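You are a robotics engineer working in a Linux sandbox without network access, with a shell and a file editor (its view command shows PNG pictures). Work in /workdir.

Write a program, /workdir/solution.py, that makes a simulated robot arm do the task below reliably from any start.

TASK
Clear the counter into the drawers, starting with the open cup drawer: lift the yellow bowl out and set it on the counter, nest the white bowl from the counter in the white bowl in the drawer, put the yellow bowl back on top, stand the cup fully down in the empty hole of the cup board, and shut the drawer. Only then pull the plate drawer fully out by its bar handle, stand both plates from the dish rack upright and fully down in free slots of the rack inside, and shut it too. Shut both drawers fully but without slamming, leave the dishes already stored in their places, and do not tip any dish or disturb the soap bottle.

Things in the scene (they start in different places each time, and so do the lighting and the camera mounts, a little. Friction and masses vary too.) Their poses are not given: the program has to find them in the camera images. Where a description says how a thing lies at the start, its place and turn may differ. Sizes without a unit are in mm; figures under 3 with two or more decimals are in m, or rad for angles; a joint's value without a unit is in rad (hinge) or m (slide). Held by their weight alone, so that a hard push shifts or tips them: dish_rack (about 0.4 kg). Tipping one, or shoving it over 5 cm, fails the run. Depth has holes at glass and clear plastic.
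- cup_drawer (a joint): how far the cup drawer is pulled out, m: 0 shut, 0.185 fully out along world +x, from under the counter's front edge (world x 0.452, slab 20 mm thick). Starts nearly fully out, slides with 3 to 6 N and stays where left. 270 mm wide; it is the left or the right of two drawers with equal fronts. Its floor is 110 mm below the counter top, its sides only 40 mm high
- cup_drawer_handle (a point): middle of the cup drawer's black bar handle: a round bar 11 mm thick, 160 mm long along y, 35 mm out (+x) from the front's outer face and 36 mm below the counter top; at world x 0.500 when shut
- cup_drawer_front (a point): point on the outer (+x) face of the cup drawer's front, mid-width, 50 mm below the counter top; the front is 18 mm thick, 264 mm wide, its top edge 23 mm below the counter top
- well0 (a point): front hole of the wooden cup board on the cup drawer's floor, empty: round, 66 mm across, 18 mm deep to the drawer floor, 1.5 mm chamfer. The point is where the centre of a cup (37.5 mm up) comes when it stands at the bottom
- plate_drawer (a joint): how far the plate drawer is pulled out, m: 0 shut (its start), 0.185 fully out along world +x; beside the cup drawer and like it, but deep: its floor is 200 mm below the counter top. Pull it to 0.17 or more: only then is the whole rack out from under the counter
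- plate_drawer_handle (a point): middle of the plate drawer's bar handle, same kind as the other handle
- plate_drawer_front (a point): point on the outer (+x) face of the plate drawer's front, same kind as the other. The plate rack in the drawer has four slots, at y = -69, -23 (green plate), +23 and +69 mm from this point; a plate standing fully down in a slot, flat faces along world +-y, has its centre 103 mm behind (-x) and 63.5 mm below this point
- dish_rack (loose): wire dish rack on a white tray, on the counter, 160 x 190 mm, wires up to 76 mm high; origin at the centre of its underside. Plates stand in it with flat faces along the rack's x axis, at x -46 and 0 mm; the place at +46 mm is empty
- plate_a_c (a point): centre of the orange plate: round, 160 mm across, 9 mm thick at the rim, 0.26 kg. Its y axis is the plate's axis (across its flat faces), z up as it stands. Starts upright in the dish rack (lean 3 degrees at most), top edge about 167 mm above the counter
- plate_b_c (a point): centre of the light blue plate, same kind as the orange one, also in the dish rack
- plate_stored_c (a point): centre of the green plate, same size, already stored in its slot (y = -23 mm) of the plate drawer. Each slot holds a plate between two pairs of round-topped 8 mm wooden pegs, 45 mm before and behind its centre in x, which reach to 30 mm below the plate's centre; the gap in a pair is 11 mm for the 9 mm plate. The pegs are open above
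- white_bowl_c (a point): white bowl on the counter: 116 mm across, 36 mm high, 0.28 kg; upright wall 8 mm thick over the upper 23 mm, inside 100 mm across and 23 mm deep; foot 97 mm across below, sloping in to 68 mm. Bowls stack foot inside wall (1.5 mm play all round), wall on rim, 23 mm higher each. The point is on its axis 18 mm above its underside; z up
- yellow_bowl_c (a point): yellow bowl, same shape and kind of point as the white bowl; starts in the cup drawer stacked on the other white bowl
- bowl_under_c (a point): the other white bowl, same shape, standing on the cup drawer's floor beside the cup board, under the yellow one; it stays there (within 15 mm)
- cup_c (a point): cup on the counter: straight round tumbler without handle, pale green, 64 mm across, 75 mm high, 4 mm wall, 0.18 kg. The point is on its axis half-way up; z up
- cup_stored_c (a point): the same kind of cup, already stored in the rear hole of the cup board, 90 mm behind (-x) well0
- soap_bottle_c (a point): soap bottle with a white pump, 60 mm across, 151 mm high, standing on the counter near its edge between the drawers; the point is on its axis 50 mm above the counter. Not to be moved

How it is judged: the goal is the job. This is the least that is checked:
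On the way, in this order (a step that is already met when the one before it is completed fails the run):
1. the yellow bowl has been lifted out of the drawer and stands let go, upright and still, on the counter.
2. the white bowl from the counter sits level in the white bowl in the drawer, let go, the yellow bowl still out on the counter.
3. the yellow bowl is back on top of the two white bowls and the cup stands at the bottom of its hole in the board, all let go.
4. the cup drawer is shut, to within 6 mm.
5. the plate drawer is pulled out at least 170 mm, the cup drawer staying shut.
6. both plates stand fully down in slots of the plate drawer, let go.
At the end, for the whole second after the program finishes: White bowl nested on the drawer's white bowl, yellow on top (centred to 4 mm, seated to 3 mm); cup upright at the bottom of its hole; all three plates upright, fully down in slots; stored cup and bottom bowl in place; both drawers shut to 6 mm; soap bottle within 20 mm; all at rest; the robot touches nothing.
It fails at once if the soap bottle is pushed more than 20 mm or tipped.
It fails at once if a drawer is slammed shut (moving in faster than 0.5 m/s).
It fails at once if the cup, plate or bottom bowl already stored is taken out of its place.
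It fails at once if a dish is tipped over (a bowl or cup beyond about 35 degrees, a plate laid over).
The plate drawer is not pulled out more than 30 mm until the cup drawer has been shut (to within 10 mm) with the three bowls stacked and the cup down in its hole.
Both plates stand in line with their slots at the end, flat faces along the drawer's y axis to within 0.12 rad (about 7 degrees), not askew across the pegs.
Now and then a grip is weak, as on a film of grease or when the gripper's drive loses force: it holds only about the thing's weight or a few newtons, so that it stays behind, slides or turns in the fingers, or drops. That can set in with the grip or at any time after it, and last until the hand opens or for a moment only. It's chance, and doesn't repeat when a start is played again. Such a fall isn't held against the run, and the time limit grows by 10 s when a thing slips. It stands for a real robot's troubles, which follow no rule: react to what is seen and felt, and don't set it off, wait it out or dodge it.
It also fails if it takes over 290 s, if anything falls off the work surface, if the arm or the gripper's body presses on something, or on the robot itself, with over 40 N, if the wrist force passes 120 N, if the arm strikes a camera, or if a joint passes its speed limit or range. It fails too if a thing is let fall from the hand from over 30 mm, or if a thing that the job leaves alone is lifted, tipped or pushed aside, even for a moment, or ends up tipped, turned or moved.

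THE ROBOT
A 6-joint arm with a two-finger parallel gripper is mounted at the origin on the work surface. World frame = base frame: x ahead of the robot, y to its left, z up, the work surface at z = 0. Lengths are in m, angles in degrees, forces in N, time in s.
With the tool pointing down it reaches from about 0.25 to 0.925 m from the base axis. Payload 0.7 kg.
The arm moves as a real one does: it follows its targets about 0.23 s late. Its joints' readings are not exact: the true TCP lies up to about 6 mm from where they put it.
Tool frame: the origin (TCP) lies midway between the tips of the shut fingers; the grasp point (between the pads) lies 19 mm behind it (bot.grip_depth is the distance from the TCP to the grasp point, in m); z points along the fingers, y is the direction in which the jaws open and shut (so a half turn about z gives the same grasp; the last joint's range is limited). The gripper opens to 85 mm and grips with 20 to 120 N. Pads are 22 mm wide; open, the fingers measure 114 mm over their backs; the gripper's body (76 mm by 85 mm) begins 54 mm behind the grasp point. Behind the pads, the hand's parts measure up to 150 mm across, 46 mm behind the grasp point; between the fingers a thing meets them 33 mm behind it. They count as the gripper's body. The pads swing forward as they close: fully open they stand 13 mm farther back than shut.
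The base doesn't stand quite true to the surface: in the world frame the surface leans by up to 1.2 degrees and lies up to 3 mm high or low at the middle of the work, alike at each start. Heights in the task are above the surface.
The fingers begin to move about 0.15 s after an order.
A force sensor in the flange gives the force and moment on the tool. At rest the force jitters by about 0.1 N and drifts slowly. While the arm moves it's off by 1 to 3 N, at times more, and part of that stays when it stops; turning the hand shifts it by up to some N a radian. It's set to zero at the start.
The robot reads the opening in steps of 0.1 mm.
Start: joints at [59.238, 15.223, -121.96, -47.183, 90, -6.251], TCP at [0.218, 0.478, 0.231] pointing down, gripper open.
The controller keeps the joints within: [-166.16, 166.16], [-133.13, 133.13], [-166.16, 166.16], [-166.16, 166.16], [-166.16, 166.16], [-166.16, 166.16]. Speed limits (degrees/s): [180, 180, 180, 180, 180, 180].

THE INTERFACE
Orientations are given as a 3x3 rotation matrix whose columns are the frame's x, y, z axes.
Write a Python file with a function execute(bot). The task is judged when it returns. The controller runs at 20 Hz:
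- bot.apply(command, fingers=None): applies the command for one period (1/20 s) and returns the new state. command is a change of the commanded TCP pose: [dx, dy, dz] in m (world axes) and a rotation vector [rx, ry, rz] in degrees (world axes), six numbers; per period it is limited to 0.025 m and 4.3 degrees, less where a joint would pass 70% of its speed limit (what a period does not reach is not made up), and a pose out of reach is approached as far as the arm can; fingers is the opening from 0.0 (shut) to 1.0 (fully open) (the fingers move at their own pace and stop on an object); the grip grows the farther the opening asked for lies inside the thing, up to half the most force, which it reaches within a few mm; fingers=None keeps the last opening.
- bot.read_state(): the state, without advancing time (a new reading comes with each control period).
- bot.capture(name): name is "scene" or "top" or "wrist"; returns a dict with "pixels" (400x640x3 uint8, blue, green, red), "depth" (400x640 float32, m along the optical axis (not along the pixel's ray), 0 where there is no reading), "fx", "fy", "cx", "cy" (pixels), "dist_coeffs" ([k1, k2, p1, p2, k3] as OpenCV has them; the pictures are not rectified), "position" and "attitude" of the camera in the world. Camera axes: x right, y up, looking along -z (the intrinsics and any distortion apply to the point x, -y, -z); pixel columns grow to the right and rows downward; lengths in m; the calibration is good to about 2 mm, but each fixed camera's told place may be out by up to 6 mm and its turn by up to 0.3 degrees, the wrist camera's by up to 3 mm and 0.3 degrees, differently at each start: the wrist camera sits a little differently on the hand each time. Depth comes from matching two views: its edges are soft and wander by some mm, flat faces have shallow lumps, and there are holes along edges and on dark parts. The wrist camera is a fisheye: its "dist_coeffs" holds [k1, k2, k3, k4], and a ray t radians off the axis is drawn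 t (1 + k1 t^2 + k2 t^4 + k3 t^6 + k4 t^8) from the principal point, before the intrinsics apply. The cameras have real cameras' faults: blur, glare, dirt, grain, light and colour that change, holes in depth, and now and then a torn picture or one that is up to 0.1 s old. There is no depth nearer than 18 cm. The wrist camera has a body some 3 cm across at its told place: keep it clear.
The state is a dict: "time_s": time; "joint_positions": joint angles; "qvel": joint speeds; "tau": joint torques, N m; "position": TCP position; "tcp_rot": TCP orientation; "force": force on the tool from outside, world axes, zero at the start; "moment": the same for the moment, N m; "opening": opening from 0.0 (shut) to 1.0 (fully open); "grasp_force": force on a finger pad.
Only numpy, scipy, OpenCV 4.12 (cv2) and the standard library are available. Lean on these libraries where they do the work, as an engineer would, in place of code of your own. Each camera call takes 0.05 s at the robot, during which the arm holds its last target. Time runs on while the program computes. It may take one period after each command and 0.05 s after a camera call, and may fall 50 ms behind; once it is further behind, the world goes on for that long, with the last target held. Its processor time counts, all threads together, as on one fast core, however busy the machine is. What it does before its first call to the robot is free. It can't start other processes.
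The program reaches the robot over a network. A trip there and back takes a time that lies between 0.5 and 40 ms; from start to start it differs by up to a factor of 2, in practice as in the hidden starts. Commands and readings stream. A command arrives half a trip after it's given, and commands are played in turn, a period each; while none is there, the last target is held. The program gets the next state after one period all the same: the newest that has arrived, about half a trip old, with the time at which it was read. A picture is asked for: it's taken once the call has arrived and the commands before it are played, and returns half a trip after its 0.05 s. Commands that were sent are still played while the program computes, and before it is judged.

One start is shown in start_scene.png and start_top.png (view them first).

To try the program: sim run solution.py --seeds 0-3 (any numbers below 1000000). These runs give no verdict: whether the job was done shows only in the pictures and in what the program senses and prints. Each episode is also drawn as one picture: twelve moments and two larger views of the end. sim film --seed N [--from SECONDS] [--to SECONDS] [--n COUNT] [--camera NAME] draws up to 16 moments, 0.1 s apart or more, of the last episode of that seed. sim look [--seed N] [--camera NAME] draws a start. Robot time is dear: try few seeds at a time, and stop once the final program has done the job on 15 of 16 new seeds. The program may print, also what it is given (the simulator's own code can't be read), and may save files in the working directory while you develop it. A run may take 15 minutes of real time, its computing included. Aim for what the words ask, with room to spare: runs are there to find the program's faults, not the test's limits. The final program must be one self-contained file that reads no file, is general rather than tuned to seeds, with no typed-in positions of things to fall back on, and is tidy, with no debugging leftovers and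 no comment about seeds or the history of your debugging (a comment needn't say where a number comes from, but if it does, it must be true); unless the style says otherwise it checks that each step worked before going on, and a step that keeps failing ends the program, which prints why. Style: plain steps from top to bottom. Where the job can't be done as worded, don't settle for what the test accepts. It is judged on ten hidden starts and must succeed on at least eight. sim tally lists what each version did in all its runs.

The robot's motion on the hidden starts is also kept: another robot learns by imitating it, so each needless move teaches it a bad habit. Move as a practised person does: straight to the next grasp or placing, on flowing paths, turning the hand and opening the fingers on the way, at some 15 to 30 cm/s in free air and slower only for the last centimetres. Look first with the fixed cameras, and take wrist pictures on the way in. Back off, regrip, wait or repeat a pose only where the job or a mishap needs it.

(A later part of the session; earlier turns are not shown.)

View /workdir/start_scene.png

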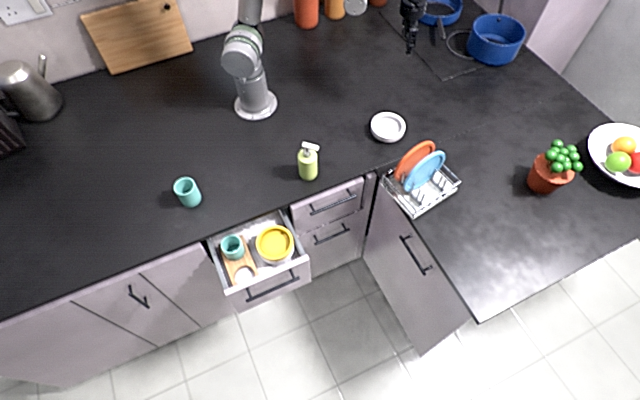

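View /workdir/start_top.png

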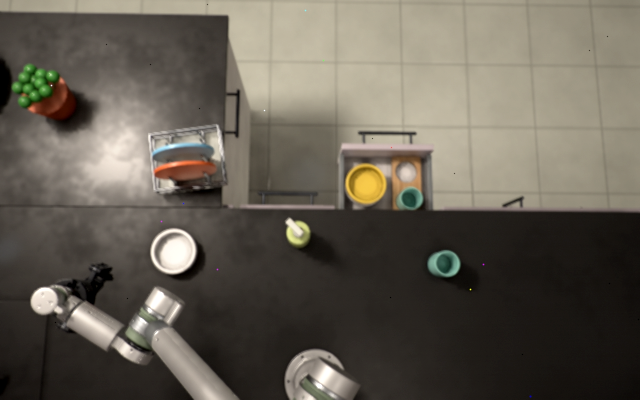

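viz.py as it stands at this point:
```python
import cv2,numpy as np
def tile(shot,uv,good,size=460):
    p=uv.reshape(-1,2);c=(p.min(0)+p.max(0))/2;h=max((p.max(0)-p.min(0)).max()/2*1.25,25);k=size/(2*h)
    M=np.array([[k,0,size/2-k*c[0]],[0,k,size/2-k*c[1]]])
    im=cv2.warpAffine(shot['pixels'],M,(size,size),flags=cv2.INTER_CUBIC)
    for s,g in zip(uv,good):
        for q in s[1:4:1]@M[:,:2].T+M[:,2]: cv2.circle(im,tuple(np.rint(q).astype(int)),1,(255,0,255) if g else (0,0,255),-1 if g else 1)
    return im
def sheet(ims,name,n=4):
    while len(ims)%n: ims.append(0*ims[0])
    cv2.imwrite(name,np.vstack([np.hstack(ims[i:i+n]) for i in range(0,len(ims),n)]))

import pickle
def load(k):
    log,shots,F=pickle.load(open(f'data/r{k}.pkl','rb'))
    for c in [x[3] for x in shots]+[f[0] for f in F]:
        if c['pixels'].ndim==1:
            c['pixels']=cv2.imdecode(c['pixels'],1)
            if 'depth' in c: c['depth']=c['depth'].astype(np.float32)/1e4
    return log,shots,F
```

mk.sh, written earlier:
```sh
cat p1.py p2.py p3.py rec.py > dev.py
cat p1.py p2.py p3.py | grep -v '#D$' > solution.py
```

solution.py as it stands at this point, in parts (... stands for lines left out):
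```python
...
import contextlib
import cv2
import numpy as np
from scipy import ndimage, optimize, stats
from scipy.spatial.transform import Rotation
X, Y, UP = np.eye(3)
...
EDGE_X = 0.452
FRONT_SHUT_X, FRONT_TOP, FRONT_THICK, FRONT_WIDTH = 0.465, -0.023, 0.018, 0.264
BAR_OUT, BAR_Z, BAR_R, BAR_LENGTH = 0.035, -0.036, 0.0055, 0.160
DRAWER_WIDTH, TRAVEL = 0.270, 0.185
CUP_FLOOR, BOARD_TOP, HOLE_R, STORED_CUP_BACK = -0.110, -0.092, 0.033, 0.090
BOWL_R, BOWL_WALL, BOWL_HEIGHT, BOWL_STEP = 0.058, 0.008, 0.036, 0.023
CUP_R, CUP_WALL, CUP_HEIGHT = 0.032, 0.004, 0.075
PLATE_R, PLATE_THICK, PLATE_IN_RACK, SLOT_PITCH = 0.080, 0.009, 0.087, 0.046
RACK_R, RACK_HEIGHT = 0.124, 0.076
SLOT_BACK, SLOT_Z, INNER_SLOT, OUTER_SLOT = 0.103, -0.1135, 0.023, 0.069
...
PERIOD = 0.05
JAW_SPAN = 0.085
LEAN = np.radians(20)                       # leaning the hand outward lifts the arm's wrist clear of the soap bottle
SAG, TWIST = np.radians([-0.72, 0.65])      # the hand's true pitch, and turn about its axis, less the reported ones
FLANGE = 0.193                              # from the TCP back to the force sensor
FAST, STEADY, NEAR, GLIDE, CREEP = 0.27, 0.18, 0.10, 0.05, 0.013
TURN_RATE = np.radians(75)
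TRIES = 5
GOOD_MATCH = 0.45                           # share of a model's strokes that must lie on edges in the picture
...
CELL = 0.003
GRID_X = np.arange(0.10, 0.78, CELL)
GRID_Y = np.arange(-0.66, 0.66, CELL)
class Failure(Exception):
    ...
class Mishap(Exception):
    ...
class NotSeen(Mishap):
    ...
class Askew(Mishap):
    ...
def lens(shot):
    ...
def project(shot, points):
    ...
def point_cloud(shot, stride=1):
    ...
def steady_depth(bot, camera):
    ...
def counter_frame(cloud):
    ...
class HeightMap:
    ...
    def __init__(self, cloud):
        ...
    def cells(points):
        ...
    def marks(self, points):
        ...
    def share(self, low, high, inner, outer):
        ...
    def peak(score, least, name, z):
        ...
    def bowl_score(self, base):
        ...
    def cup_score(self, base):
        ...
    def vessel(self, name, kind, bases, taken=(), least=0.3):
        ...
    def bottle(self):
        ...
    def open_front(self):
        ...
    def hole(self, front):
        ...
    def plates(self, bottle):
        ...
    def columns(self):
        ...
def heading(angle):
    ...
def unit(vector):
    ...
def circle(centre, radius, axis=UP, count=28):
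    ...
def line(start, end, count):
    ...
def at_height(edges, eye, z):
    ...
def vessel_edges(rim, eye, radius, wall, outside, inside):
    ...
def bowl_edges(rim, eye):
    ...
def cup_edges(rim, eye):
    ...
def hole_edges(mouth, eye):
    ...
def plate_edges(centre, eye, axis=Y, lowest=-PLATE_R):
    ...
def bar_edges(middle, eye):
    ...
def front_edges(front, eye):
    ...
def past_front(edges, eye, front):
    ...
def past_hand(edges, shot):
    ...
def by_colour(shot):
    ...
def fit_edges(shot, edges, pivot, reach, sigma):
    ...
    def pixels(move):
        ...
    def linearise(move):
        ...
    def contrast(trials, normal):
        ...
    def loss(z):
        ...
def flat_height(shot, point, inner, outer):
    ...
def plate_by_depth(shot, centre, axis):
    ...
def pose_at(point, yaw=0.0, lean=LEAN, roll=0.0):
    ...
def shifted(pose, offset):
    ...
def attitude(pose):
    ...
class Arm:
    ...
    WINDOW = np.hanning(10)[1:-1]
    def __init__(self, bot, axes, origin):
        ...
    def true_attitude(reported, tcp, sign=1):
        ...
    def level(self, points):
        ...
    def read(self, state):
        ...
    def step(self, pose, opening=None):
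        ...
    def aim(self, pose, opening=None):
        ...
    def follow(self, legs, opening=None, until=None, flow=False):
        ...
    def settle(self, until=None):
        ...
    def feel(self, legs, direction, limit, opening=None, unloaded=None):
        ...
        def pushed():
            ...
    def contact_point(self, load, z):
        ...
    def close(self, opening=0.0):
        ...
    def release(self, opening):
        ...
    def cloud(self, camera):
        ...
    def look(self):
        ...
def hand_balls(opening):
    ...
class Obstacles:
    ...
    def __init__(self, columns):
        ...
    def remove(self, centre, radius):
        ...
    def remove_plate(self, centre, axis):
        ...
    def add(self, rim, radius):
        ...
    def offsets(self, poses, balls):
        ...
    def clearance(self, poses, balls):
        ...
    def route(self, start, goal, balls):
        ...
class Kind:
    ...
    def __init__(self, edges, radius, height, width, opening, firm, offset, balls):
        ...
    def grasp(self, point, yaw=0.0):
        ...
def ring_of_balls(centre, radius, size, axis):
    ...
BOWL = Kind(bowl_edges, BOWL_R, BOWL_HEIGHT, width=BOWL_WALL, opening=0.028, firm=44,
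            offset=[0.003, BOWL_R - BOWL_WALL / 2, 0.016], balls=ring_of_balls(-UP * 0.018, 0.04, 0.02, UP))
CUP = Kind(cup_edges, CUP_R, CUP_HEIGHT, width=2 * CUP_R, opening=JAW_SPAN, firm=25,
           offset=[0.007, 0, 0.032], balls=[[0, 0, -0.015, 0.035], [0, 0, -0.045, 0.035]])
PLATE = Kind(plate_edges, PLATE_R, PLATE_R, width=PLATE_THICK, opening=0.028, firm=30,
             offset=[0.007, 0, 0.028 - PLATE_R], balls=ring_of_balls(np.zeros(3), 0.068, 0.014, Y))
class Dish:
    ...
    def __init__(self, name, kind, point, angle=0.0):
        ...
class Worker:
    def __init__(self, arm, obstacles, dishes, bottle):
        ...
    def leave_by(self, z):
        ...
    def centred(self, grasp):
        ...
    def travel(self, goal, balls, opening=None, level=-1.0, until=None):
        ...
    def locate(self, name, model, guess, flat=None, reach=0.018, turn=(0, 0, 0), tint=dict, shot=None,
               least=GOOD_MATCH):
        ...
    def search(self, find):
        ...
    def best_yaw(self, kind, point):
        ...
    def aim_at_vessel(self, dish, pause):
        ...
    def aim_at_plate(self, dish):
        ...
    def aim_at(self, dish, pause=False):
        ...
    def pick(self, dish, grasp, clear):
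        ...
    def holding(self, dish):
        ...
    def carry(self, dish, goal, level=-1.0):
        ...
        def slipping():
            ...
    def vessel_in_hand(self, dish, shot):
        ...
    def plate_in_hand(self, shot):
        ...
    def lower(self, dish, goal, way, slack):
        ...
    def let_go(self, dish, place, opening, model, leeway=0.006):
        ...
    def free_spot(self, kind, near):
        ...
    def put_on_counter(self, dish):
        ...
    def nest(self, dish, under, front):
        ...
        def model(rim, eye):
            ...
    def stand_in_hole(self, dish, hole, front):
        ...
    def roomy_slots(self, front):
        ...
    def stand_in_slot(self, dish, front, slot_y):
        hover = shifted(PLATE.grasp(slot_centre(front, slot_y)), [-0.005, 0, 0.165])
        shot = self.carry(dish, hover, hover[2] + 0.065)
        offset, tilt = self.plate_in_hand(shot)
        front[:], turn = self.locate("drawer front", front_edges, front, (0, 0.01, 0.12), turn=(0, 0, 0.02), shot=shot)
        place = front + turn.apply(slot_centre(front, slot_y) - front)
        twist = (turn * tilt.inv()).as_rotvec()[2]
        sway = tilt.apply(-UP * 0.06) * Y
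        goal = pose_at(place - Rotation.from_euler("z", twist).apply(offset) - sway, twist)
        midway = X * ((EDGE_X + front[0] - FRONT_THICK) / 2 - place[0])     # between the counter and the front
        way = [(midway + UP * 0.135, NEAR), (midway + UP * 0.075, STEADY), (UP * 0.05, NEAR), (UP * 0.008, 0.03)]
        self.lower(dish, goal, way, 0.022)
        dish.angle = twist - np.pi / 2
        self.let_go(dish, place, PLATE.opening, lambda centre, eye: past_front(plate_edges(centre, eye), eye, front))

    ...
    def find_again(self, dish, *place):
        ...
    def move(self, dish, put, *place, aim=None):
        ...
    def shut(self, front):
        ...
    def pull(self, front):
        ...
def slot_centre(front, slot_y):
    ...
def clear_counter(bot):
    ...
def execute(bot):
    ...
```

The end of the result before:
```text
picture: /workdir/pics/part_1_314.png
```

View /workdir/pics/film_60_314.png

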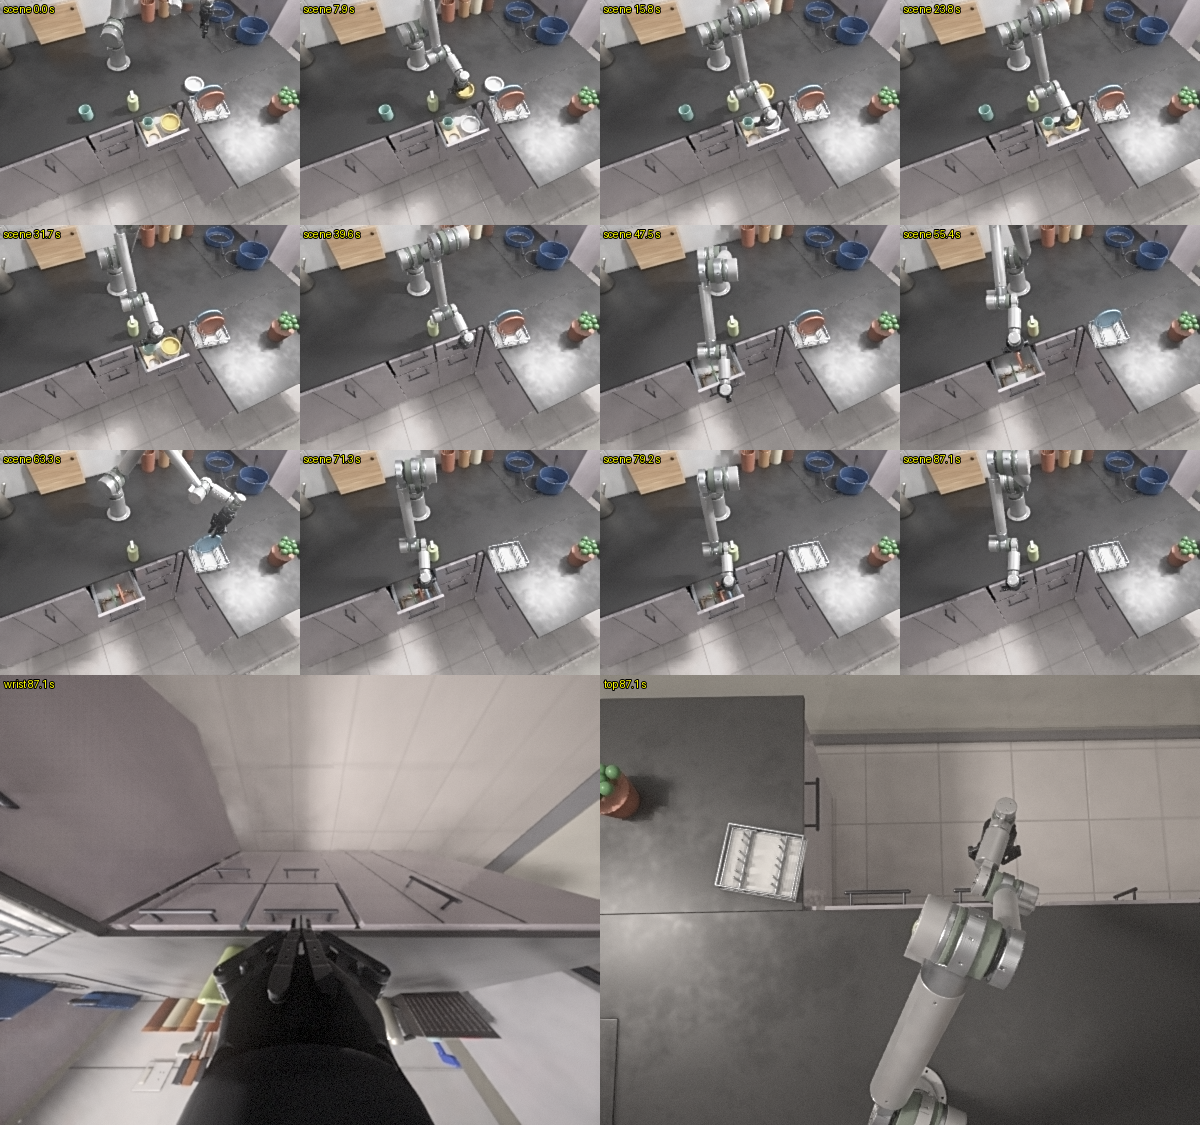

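```bash
cd /workdir; sim film --seed 314 --from 65 --to 80 --n 16 --camera wrist
```

View /workdir/pics/part_2_314.png

```text
picture: /workdir/pics/part_2_314.png
```

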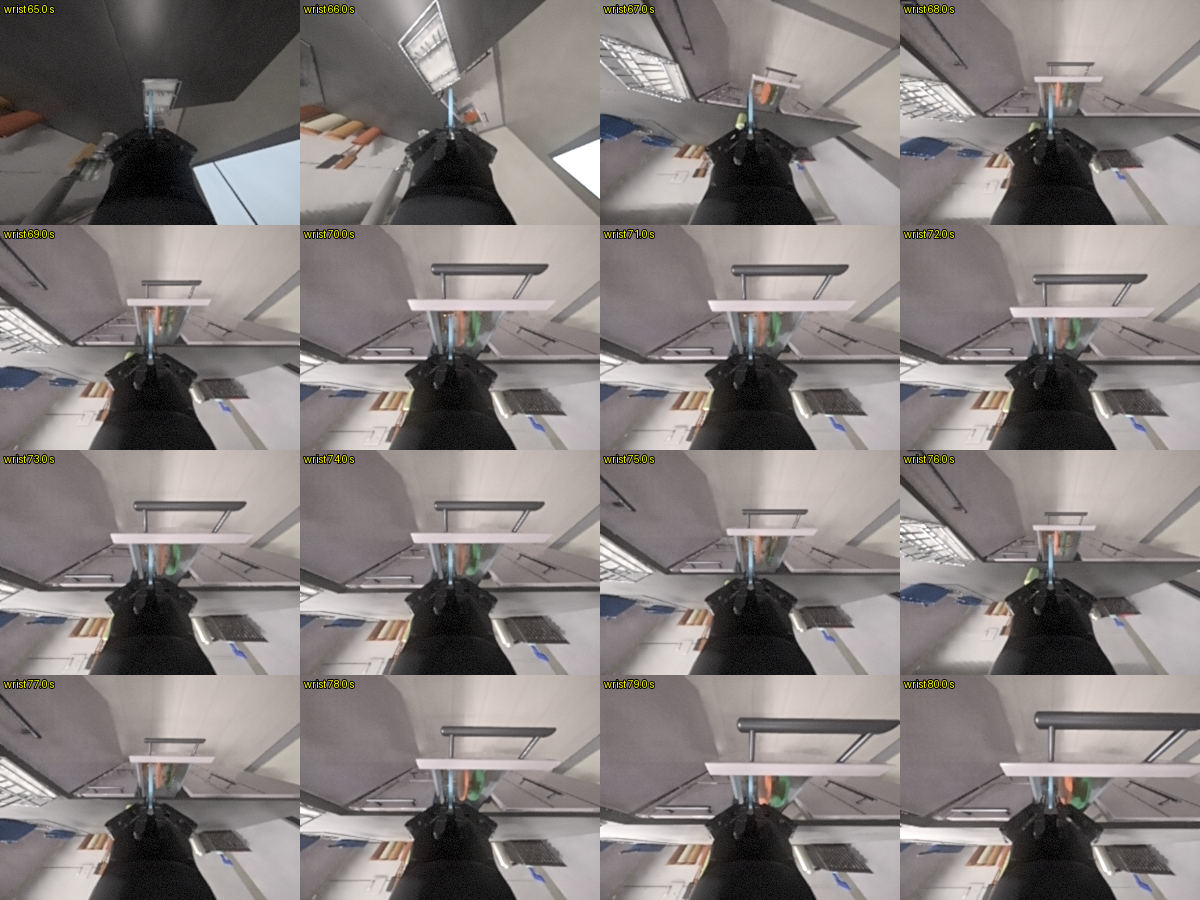

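```bash
cd /workdir; sim film --seed 314 --from 68.0 --to 71.0 --n 16 --camera wrist; sim film --seed 314 --from 62.5 --to 65.5 --n 16 --camera wrist;  sim film --seed 314 --from 67 --to 79 --n 4 --camera wrist; sim film --seed 314 --from 68 --to 76 --n 9 --camera scene;  sim run dev.py --seeds 314 > o.txt; tail -24 o.txt
```

```text
picture: /workdir/pics/part_3_314.png
picture: /workdir/pics/part_4_314.png
picture: /workdir/pics/part_5_314.png
picture: /workdir/pics/part_6_314.png
    69.5 in hand plate [ 0.      0.0001 -0.    ] [ 0.1  0.  -0.1] 0.57 0.0082 50.3671
    69.5 drawer front [ 0.6503 -0.2    -0.0244] [-0.0007  0.0003 -0.0005] [ 0. -0.  0.] 0.34
    70.1 drawer front [ 0.6499 -0.2003 -0.023 ] [-0.001   0.0001  0.0008] [ 0.  -0.  -0.3] 0.37
    70.2 drawer front [ 0.6488 -0.2005 -0.0233] [-0.0022 -0.0001  0.0006] [ 0.  -0.  -0.4] 0.37
    Trying again: the wrist camera does not find the drawer front
    71.5 in hand plate [-0.  0. -0.] [-0.  -0.  -0.3] 0.67 0.0082 50.258
    71.5 drawer front [ 0.6508 -0.2    -0.0241] [-0.0002  0.0004 -0.0002] [ 0.  -0.   0.3] 0.39
    72.1 drawer front [ 0.6481 -0.2003 -0.0234] [-0.0029  0.0001  0.0005] [-0.  -0.  -0.6] 0.34
    72.2 drawer front [ 0.6316 -0.2129 -0.0225] [-0.0194 -0.0125  0.0014] [-0.   0.   0.1] 0.32
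    Trying again: the wrist camera does not find the drawer front
    73.5 in hand plate [-0.  0. -0.] [ 0.  -0.  -0.1] 0.76 0.0082 50.1525
    73.5 drawer front [ 0.6501 -0.1992 -0.0275] [-0.0009  0.0012 -0.0036] [ 0.  -0.  -0.7] 0.42
    74.1 drawer front [ 0.6499 -0.2005 -0.0233] [-0.0011 -0.0001  0.0006] [ 0.  -0.  -0.1] 0.39
    74.2 drawer front [ 0.6318 -0.213  -0.0223] [-0.0192 -0.0126  0.0016] [-0.  0. -0.] 0.37
    Trying again: the wrist camera does not find the drawer front
    75.5 in hand plate [-0.      0.0002 -0.    ] [ 0.1 -0.  -0.2] 0.76 0.0082 50.0348
    75.5 drawer front [ 0.6504 -0.2    -0.0244] [-0.0006  0.0003 -0.0005] [ 0. -0.  0.] 0.34
    76.1 drawer front [ 0.65   -0.2005 -0.0232] [-0.0009 -0.0001  0.0007] [ 0.  -0.  -0.1] 0.37
    76.2 drawer front [ 0.6498 -0.2005 -0.0231] [-0.0012 -0.0001  0.0008] [ 0.  -0.  -0.1] 0.37
    Trying again: the wrist camera does not find the drawer front
    Stopped: the plate could not be put in its place
    log 54019
seed 314 drawn, picture: /workdir/pics/film_61_314.png
1 run
```

```bash
cd /workdir; sed -n '/shut/,$p' o.txt | head -40; python3 - <<'E'
from viz import *
F=load('54019')[2]
fs=[f for f in F if f[5]>52][:12]
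ims=[]
for f in fs:
    im=tile(*f[:3],size=480);cv2.putText(im,'%.1f'%(f[5]),(3,14),0,.5,(0,255,0));ims.append(im)
sheet(ims,'a.png',4)
E
```

View /workdir/a.png

View /workdir/pics/part_3_314.png

```text
    40.1 shut [-0.0026  0.0003  0.0008] [ 10.9069   0.4488 -11.6392]
    42.6 handle [ 0.4978 -0.1998 -0.0363] [-0.0022  0.003   0.001 ] [0. 0. 0.] 1.0
    44.2 closed 0.0103 15.3755 [0.704  4.9531 4.5438]
    46.7 pull [-0.0036  0.0002  0.0006] [-15.4359   1.858   13.5896]
    47.0 slots 0.07 0.07
    50.2    arc 481 0.133
    50.2 by depth (array([ 0.0043,  0.0007, -0.0004]), np.float64(-1.9))
    51.8 closed 0.0079 59.7208 [ 0.9024 -0.2764  2.7313]
    55.4 in hand plate [-0. -0. -0.] [-0.1  0.  -0. ] 0.7 0.0079 59.017
    55.4 drawer front [ 0.651  -0.2004 -0.0239] [ 0.0046 -0.0005 -0.0006] [ 0.  -0.   0.3] 0.71
    58.8 lower [0.0005 0.     0.0002] [-4.3761  0.6951 12.5011]
    59.1 let go plate [ 0.5479 -0.1776 -0.1144] [ 0.      0.0003 -0.    ] [ 0.1 -0.   0.1] 1.0
    62.4    arc 491 0.135
    62.4 by depth (array([ 0.0023,  0.0004, -0.0004]), np.float64(-1.6))
    64.0 closed 0.0079 59.7074 [ 0.7441 -0.2619  3.7069]
    67.5 in hand plate [-0.  0. -0.] [-0.1  0.  -0.1] 0.76 0.0082 50.4559
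    67.5 drawer front [ 0.6506 -0.2    -0.0239] [-0.0004  0.0004 -0.    ] [ 0.  -0.   0.1] 0.34
    68.1 drawer front [ 0.6497 -0.2005 -0.0232] [-0.0013 -0.0001  0.0007] [ 0.  -0.  -0.1] 0.34
    68.2 drawer front [ 0.6318 -0.2129 -0.0224] [-0.0192 -0.0125  0.0015] [-0.   0.  -0.1] 0.37
    Trying again: the wrist camera does not find the drawer front
    69.5 in hand plate [ 0.      0.0001 -0.    ] [ 0.1  0.  -0.1] 0.57 0.0082 50.3671
    69.5 drawer front [ 0.6503 -0.2    -0.0244] [-0.0007  0.0003 -0.0005] [ 0. -0.  0.] 0.34
    70.1 drawer front [ 0.6499 -0.2003 -0.023 ] [-0.001   0.0001  0.0008] [ 0.  -0.  -0.3] 0.37
    70.2 drawer front [ 0.6488 -0.2005 -0.0233] [-0.0022 -0.0001  0.0006] [ 0.  -0.  -0.4] 0.37
    Trying again: the wrist camera does not find the drawer front
    71.5 in hand plate [-0.  0. -0.] [-0.  -0.  -0.3] 0.67 0.0082 50.258
    71.5 drawer front [ 0.6508 -0.2    -0.0241] [-0.0002  0.0004 -0.0002] [ 0.  -0.   0.3] 0.39
    72.1 drawer front [ 0.6481 -0.2003 -0.0234] [-0.0029  0.0001  0.0005] [-0.  -0.  -0.6] 0.34
    72.2 drawer front [ 0.6316 -0.2129 -0.0225] [-0.0194 -0.0125  0.0014] [-0.   0.   0.1] 0.32
    Trying again: the wrist camera does not find the drawer front
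    73.5 in hand plate [-0.  0. -0.] [ 0.  -0.  -0.1] 0.76 0.0082 50.1525
    73.5 drawer front [ 0.6501 -0.1992 -0.0275] [-0.0009  0.0012 -0.0036] [ 0.  -0.  -0.7] 0.42
    74.1 drawer front [ 0.6499 -0.2005 -0.0233] [-0.0011 -0.0001  0.0006] [ 0.  -0.  -0.1] 0.39
    74.2 drawer front [ 0.6318 -0.213  -0.0223] [-0.0192 -0.0126  0.0016] [-0.  0. -0.] 0.37
    Trying again: the wrist camera does not find the drawer front
    75.5 in hand plate [-0.      0.0002 -0.    ] [ 0.1 -0.  -0.2] 0.76 0.0082 50.0348
    75.5 drawer front [ 0.6504 -0.2    -0.0244] [-0.0006  0.0003 -0.0005] [ 0. -0.  0.] 0.34
    76.1 drawer front [ 0.65   -0.2005 -0.0232] [-0.0009 -0.0001  0.0007] [ 0.  -0.  -0.1] 0.37
    76.2 drawer front [ 0.6498 -0.2005 -0.0231] [-0.0012 -0.0001  0.0008] [ 0.  -0.  -0.1] 0.37
    Trying again: the wrist camera does not find the drawer front
```

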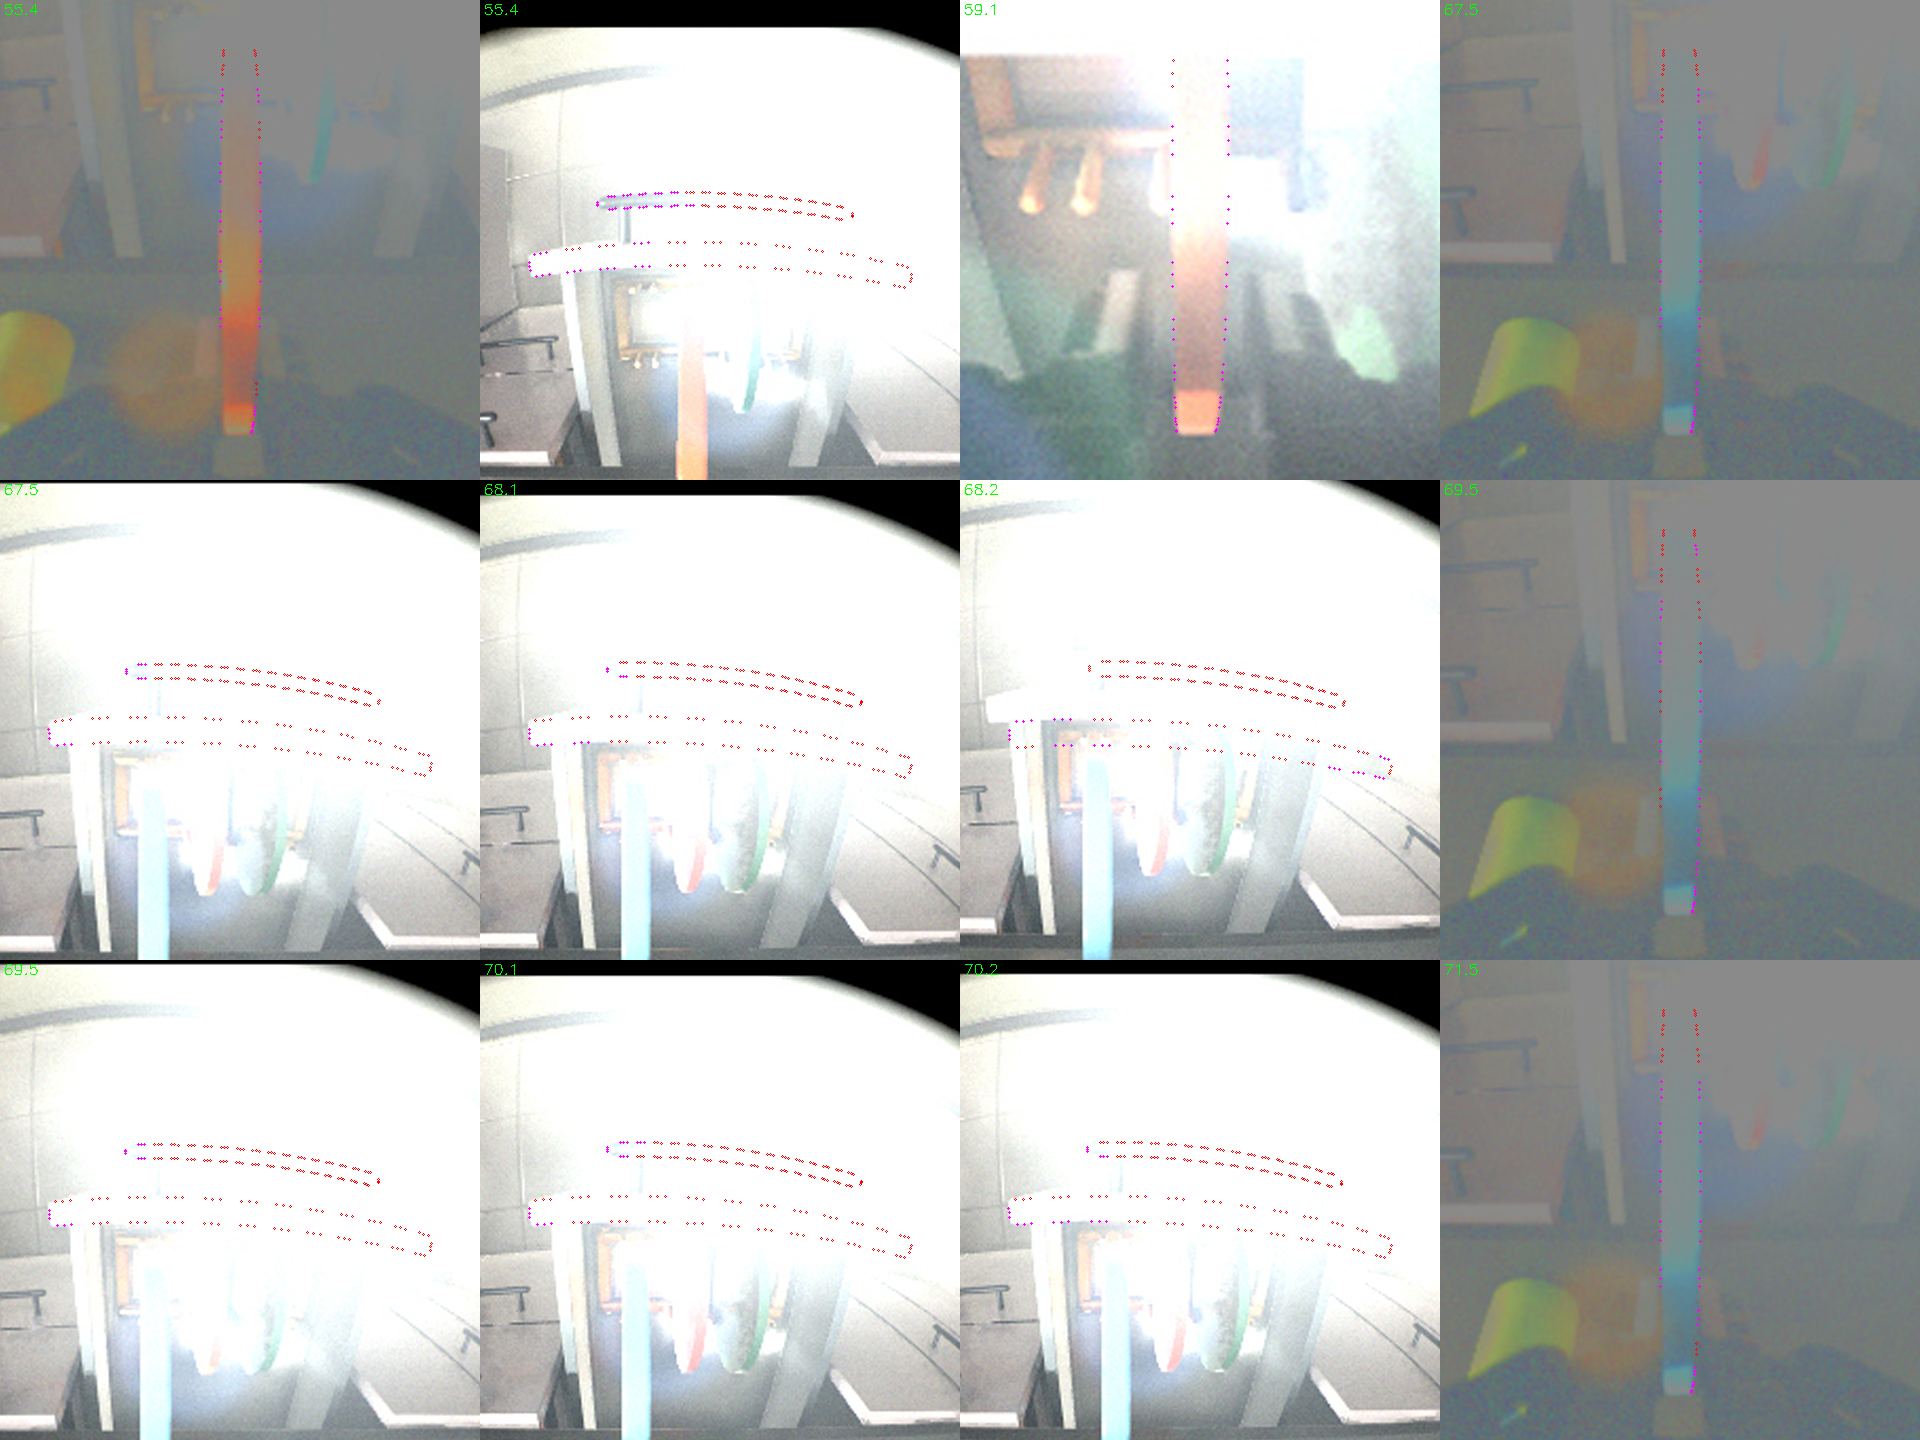

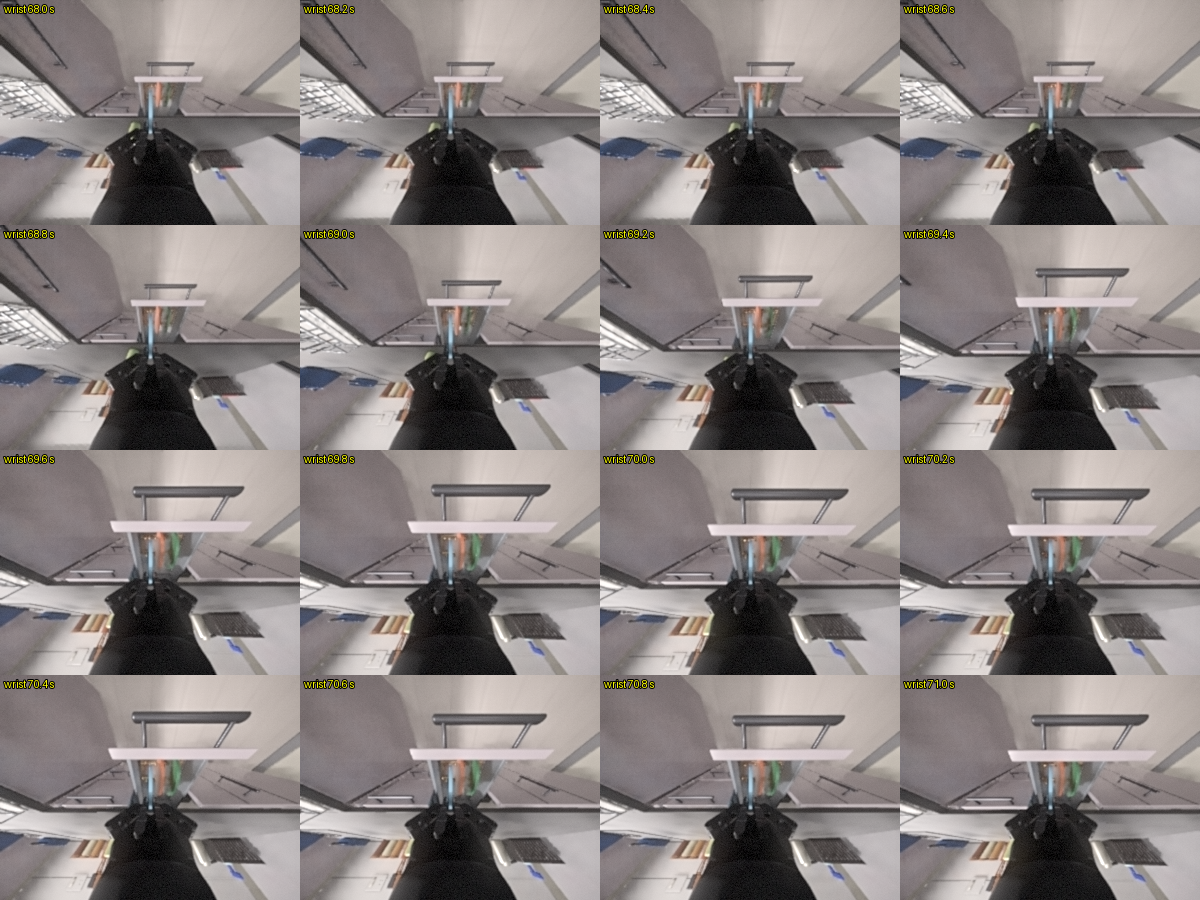

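```bash
cd /workdir; cat > s2.py <<'E'
exec(open('off.py').read())
L=levelled('54019');true=np.array([.6505,-.2003,-.0235]);rng=np.random.default_rng(0)
for reach in (.018,.009,.006):
  out=[]
  for s in L:
    if (s['t']>67 and s['tcp'][2]>.08) or 55<s['t']<56:
      for _ in range(4):
        g=true+rng.uniform(-1,1,3)*[.004,.002,.001]
        lv=flat_height(s,g,.01,.12);p=g if lv is None else np.r_[g[:2],lv]
        q,r,m=fit_edges(s,past_hand(front_edges(p,s['position']),s),p,(reach,reach,0),[reach/2,reach/2,.004 if lv is None else .0007,0,0,.02])
        out.append([*(q-true)*1000,m])
  out=np.array(out);bad=(abs(out[:,1])>2)|(abs(out[:,0])>5)
  print(reach,len(out),'bad',bad.sum(),'bad max match',out[bad,3].max(initial=0).round(2),'good match',np.percentile(out[~bad,3],[5,50,95]).round(2),'worst',abs(out[:,:3]).max(0).round(1))
E
python3 s2.py
```

```text
0.018 88 bad 30 bad max match 0.53 good match [0.26 0.37 0.71] worst [21.8 13.   4. ]
0.009 88 bad 0 bad max match 0.0 good match [0.26 0.37 0.42] worst [2.  1.1 4.1]
0.006 88 bad 0 bad max match 0.0 good match [0.26 0.37 0.42] worst [2.8 1.1 3.9]
```

```bash
cd /workdir; python3 - <<'E'
def sub(f,a,b):
    s=open(f).read(); assert s.count(a)==1,(a,s.count(a)); open(f,'w').write(s.replace(a,b))
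sub('p3.py','''        front[:], turn = self.locate("drawer front", front_edges, front, (0, 0.01, 0.12), turn=(0, 0, 0.02), shot=shot)
''','''        turn = Rotation.identity()
        with contextlib.suppress(NotSeen):      # glare may hide most of the front; if all, it is where it was left
            front[:], turn = self.locate("drawer front", front_edges, front, (0, 0.01, 0.12), 0.009, (0, 0, 0.02),
                                         shot=shot, least=0.25)
''')
E
sh mk.sh; awk 'length>120{print FILENAME": "FNR": "length}' solution.py; sim run solution.py --seeds 314,400-402 > f1.txt; grep -v drawn f1.txt; sim tally | tail -1
```

```text
seed 314: ran (80.73 s, 0.14 s of it while the program computed)
  peaks (forces smoothed over 0.04 s; joint_speed as a share of its limit): {'wrist_N': 35.48, 'joint_speed': 0.51}
  printed:
    Done.
seed 400: ran (80.11 s, 0.17 s of it while the program computed)
  peaks (forces smoothed over 0.04 s; joint_speed as a share of its limit): {'wrist_N': 35.16, 'joint_speed': 0.52}
  printed:
    Done.
seed 401: ran (84.9 s, 0.1 s of it while the program computed)
  peaks (forces smoothed over 0.04 s; joint_speed as a share of its limit): {'wrist_N': 34.68, 'joint_speed': 0.52}
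  printed:
    Trying again: the grip on the yellow bowl is weak
    Trying again: the grip on the yellow bowl is weak
    Trying again: the grip on the plate gave way
    Done.
seed 402: ran (76.21 s, 0.17 s of it while the program computed)
  peaks (forces smoothed over 0.04 s; joint_speed as a share of its limit): {'wrist_N': 26.92, 'joint_speed': 0.29}
  printed:
    Done.
4 run
version 16, solution.py as it stands: 4 runs, on seeds 314,400-402; peak wrist force 36 N, highest fall 1 mm, largest shift of a thing to be left alone 6 mm
```

```bash
cd /workdir; sim run solution.py --seeds 403-406 > f2.txt; grep -v drawn f2.txt; sim tally | tail -1
```

```text
seed 403: ran (78.91 s, 0.11 s of it while the program computed)
  peaks (forces smoothed over 0.04 s; joint_speed as a share of its limit): {'wrist_N': 38.29, 'joint_speed': 0.51}
  printed:
    Done.
seed 404: ran (85.43 s, 0.29 s of it while the program computed)
  peaks (forces smoothed over 0.04 s; joint_speed as a share of its limit): {'wrist_N': 36.11, 'joint_speed': 0.51}
  printed:
    Trying again: the grip on the yellow bowl gave way
    Done.
seed 405: ran (91.81 s, 0.17 s of it while the program computed)
  peaks (forces smoothed over 0.04 s; joint_speed as a share of its limit): {'wrist_N': 35.72, 'joint_speed': 0.52}
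  printed:
    Trying again: the grip on the yellow bowl gave way
    Trying again: the grip on the yellow bowl gave way
    Done.
seed 406: ran (77.53 s, 0.14 s of it while the program computed)
  peaks (forces smoothed over 0.04 s; joint_speed as a share of its limit): {'wrist_N': 32.15, 'joint_speed': 0.29}
  printed:
    Done.
4 run
version 16, solution.py as it stands: 8 runs, on seeds 314,400-406; peak wrist force 38 N, highest fall 1 mm, largest shift of a thing to be left alone 7 mm
```

```bash
cd /workdir; sim run solution.py --seeds 407-410 > f3.txt; grep -v drawn f3.txt; sim tally | tail -1; sim film --seed 405 --from 4 --to 40 --n 16 --camera wrist
```

```text
seed 407: ran (79.23 s, 0.15 s of it while the program computed)
  peaks (forces smoothed over 0.04 s; joint_speed as a share of its limit): {'wrist_N': 30.73, 'joint_speed': 0.52}
  printed:
    Done.
seed 408: ran (78.29 s, 0.26 s of it while the program computed)
  peaks (forces smoothed over 0.04 s; joint_speed as a share of its limit): {'wrist_N': 34.37, 'joint_speed': 0.52}
  printed:
    Done.
seed 409: ran (77.46 s, 0.21 s of it while the program computed)
  peaks (forces smoothed over 0.04 s; joint_speed as a share of its limit): {'wrist_N': 28.83, 'joint_speed': 0.29}
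  printed:
    Done.
seed 410: ran (79.98 s, 0.23 s of it while the program computed)
  peaks (forces smoothed over 0.04 s; joint_speed as a share of its limit): {'wrist_N': 37.45, 'joint_speed': 0.51}
  printed:
    Trying again: the grip on the white bowl is weak
    Done.
4 run
version 16, solution.py as it stands: 12 runs, on seeds 314,400-410; peak wrist force 38 N, highest fall 1 mm, largest shift of a thing to be left alone 7 mm
picture: /workdir/pics/part_7_405.png
```

View /workdir/pics/part_7_405.png

```bash
cd /workdir; sim run solution.py --seeds 411-415 > f4.txt; grep -v drawn f4.txt; sim tally | tail -3
```

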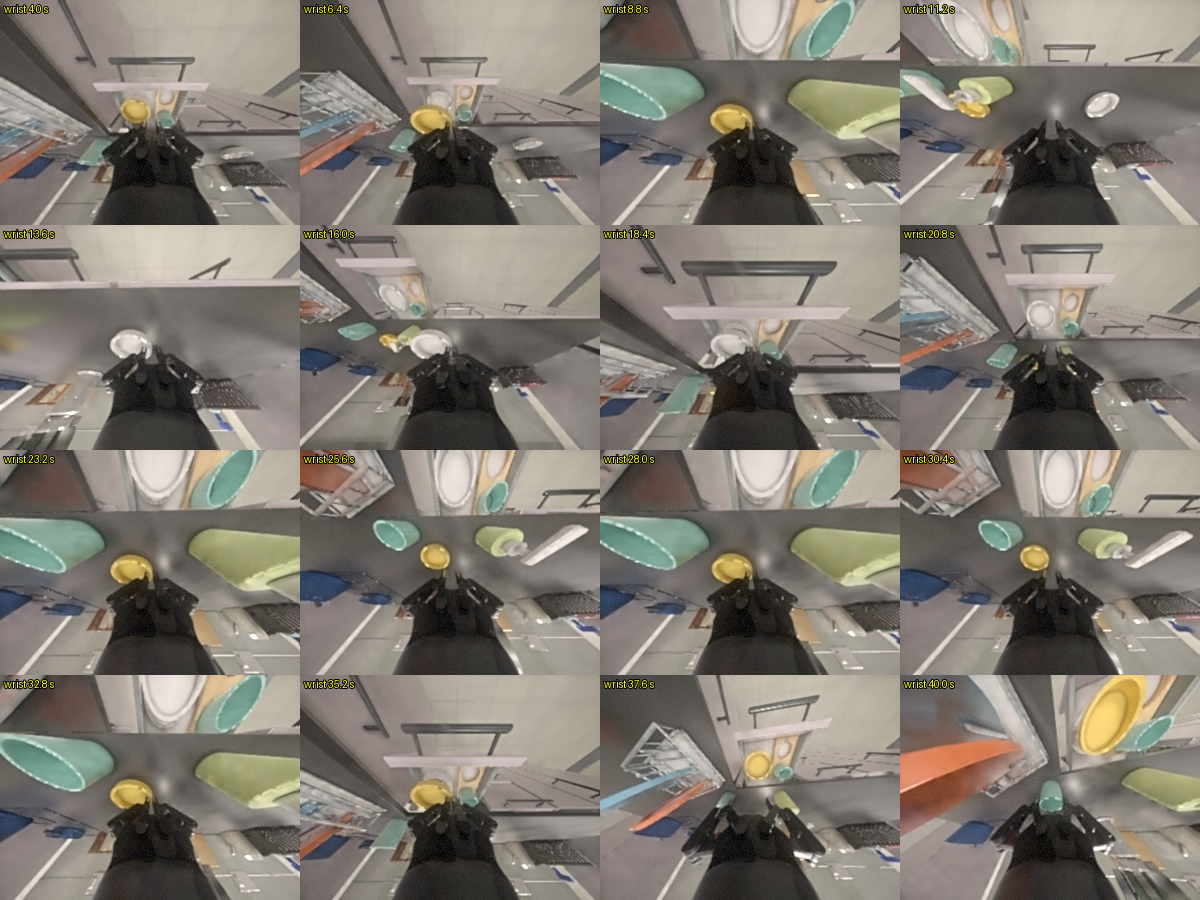

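```text
seed 411: ran (75.63 s, 0.13 s of it while the program computed)
  peaks (forces smoothed over 0.04 s; joint_speed as a share of its limit): {'wrist_N': 29.28, 'joint_speed': 0.29}
  printed:
    Done.
seed 412: ran (75.69 s, 0.15 s of it while the program computed)
  peaks (forces smoothed over 0.04 s; joint_speed as a share of its limit): {'wrist_N': 28.31, 'joint_speed': 0.29}
  printed:
    Done.
seed 413: ran (78.17 s, 0.27 s of it while the program computed)
  peaks (forces smoothed over 0.04 s; joint_speed as a share of its limit): {'wrist_N': 28.21, 'joint_speed': 0.29}
  printed:
    Trying again: the grip on the yellow bowl is weak
    Done.
seed 414: ran (80.2 s, 0.16 s of it while the program computed)
  peaks (forces smoothed over 0.04 s; joint_speed as a share of its limit): {'wrist_N': 32.75, 'joint_speed': 0.52}
  printed:
    Trying again: the grip on the yellow bowl is weak
    Done.
seed 415: ran (79.22 s, 0.16 s of it while the program computed)
  peaks (forces smoothed over 0.04 s; joint_speed as a share of its limit): {'wrist_N': 31.8, 'joint_speed': 0.52}
  printed:
    Done.
5 run
version 14, solution.py: 16 runs, on seeds 300-315; peak wrist force 94 N, highest fall 0 mm, largest shift of a thing to be left alone 6 mm
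version 15, dev.py: 1 runs, on seeds 314; peak wrist force 34 N, highest fall 0 mm, largest shift of a thing to be left alone 5 mm
version 16, solution.py as it stands: 17 runs, on seeds 314,400-415; peak wrist force 38 N, highest fall 1 mm, largest shift of a thing to be left alone 7 mm
```

```bash
cd /workdir; python3 - <<'E'
import cv2,glob,numpy as np
ims=[]
for s in range(400,416):
    im=cv2.imread(sorted(glob.glob(f'pics/film_*_{s}.png'))[-1])[675+90:675+370,600+40:1200-60].copy()
    cv2.putText(im,str(s),(5,20),0,.7,(0,255,0),2);ims.append(im)
cv2.imwrite('a.png',np.vstack([np.hstack(ims[i:i+4]) for i in range(0,16,4)]))
E
grep -nE "LOG|DBG|_R\[|seed|open\(" solution.py; grep -n "^import\|^from" solution.py; cat f1.txt f2.txt f3.txt f4.txt | grep Trying | sort | uniq -c; cat f1.txt f2.txt f3.txt f4.txt | grep -oP "ran \(\K[\d.]+" | sort -n | sed -n '1p;$p'; sim tally | tail -1
```

View /workdir/a.png

```text
7:import contextlib
9:import cv2
10:import numpy as np
11:from scipy import ndimage, optimize, stats
12:from scipy.spatial.transform import Rotation
      1     Trying again: the grip on the plate gave way
      1     Trying again: the grip on the white bowl is weak
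      3     Trying again: the grip on the yellow bowl gave way
      4     Trying again: the grip on the yellow bowl is weak
75.63
91.81
version 16, solution.py as it stands: 17 runs, on seeds 314,400-415; peak wrist force 38 N, highest fall 1 mm, largest shift of a thing to be left alone 7 mm
```

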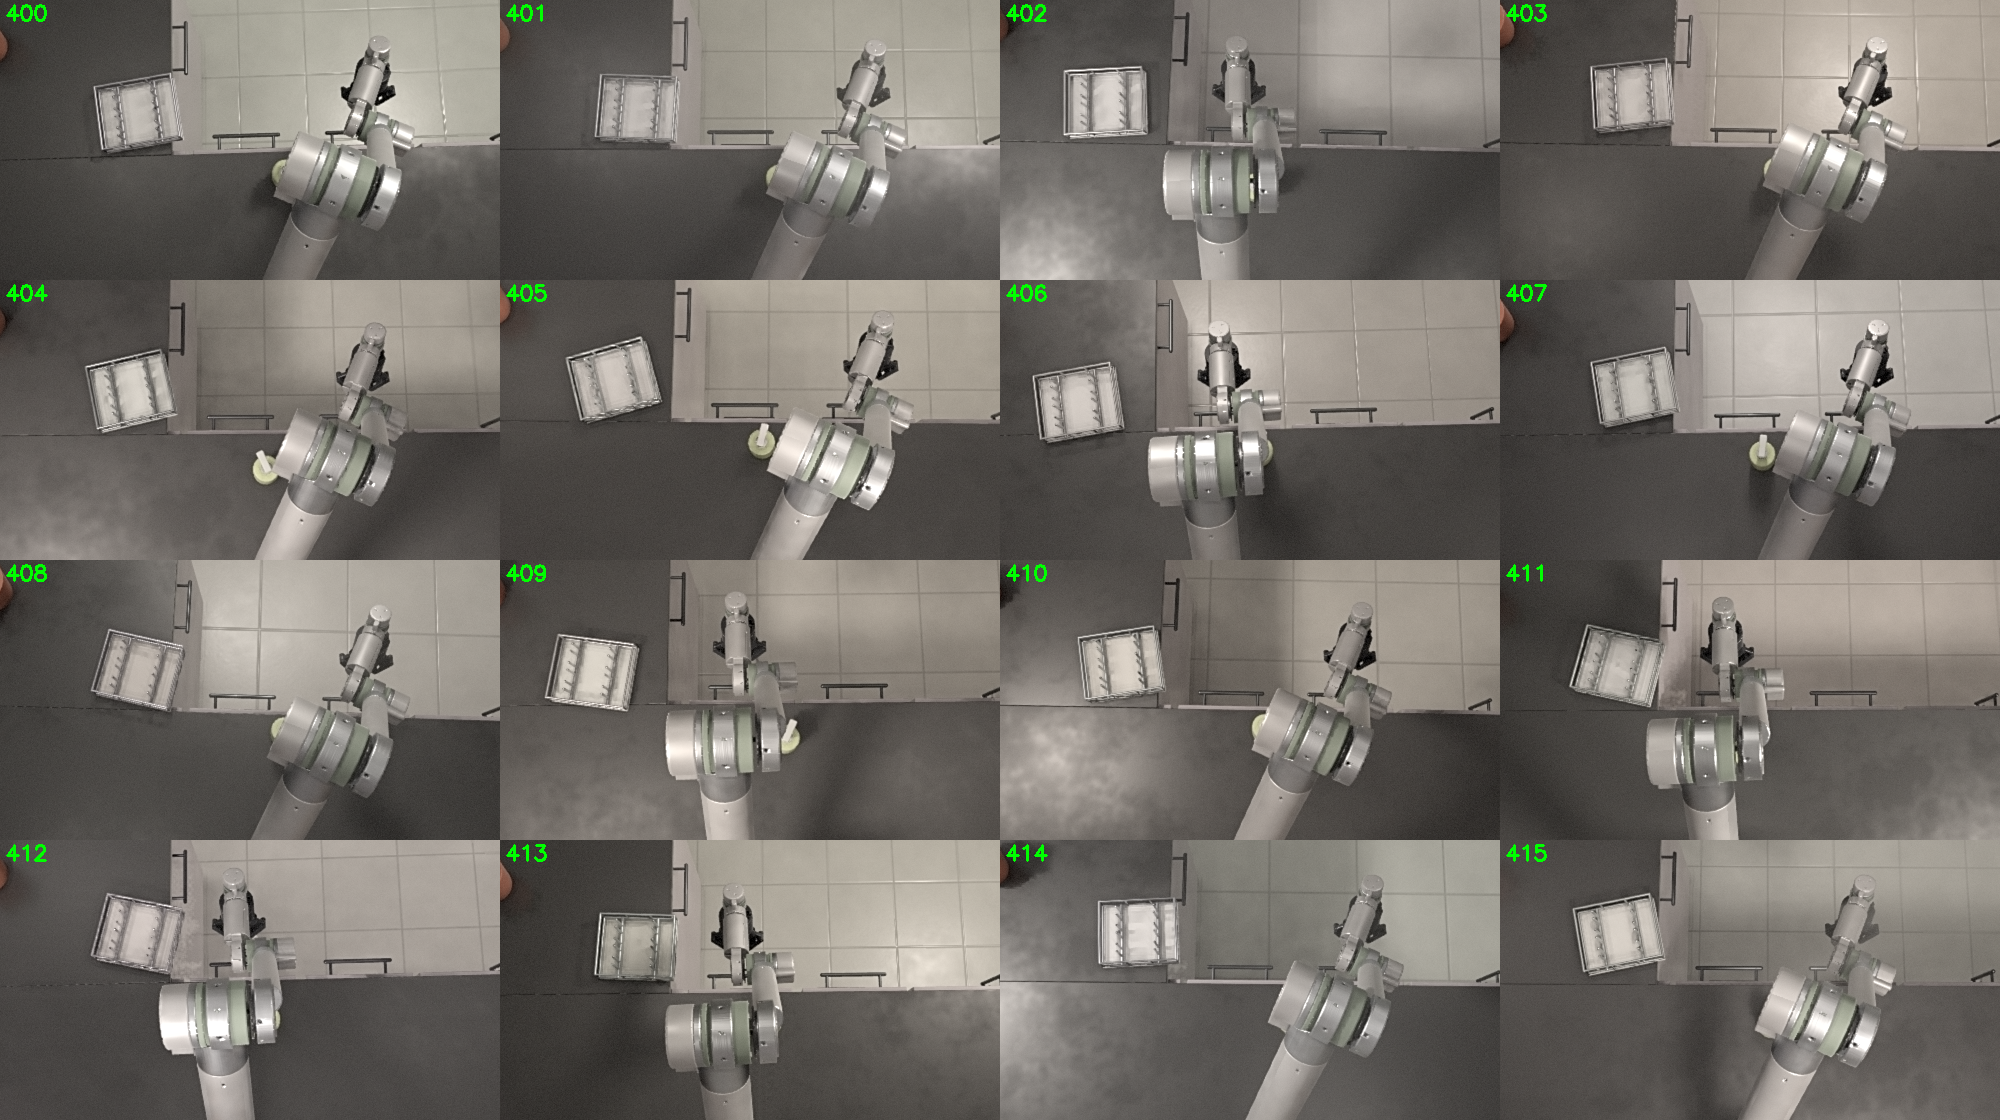

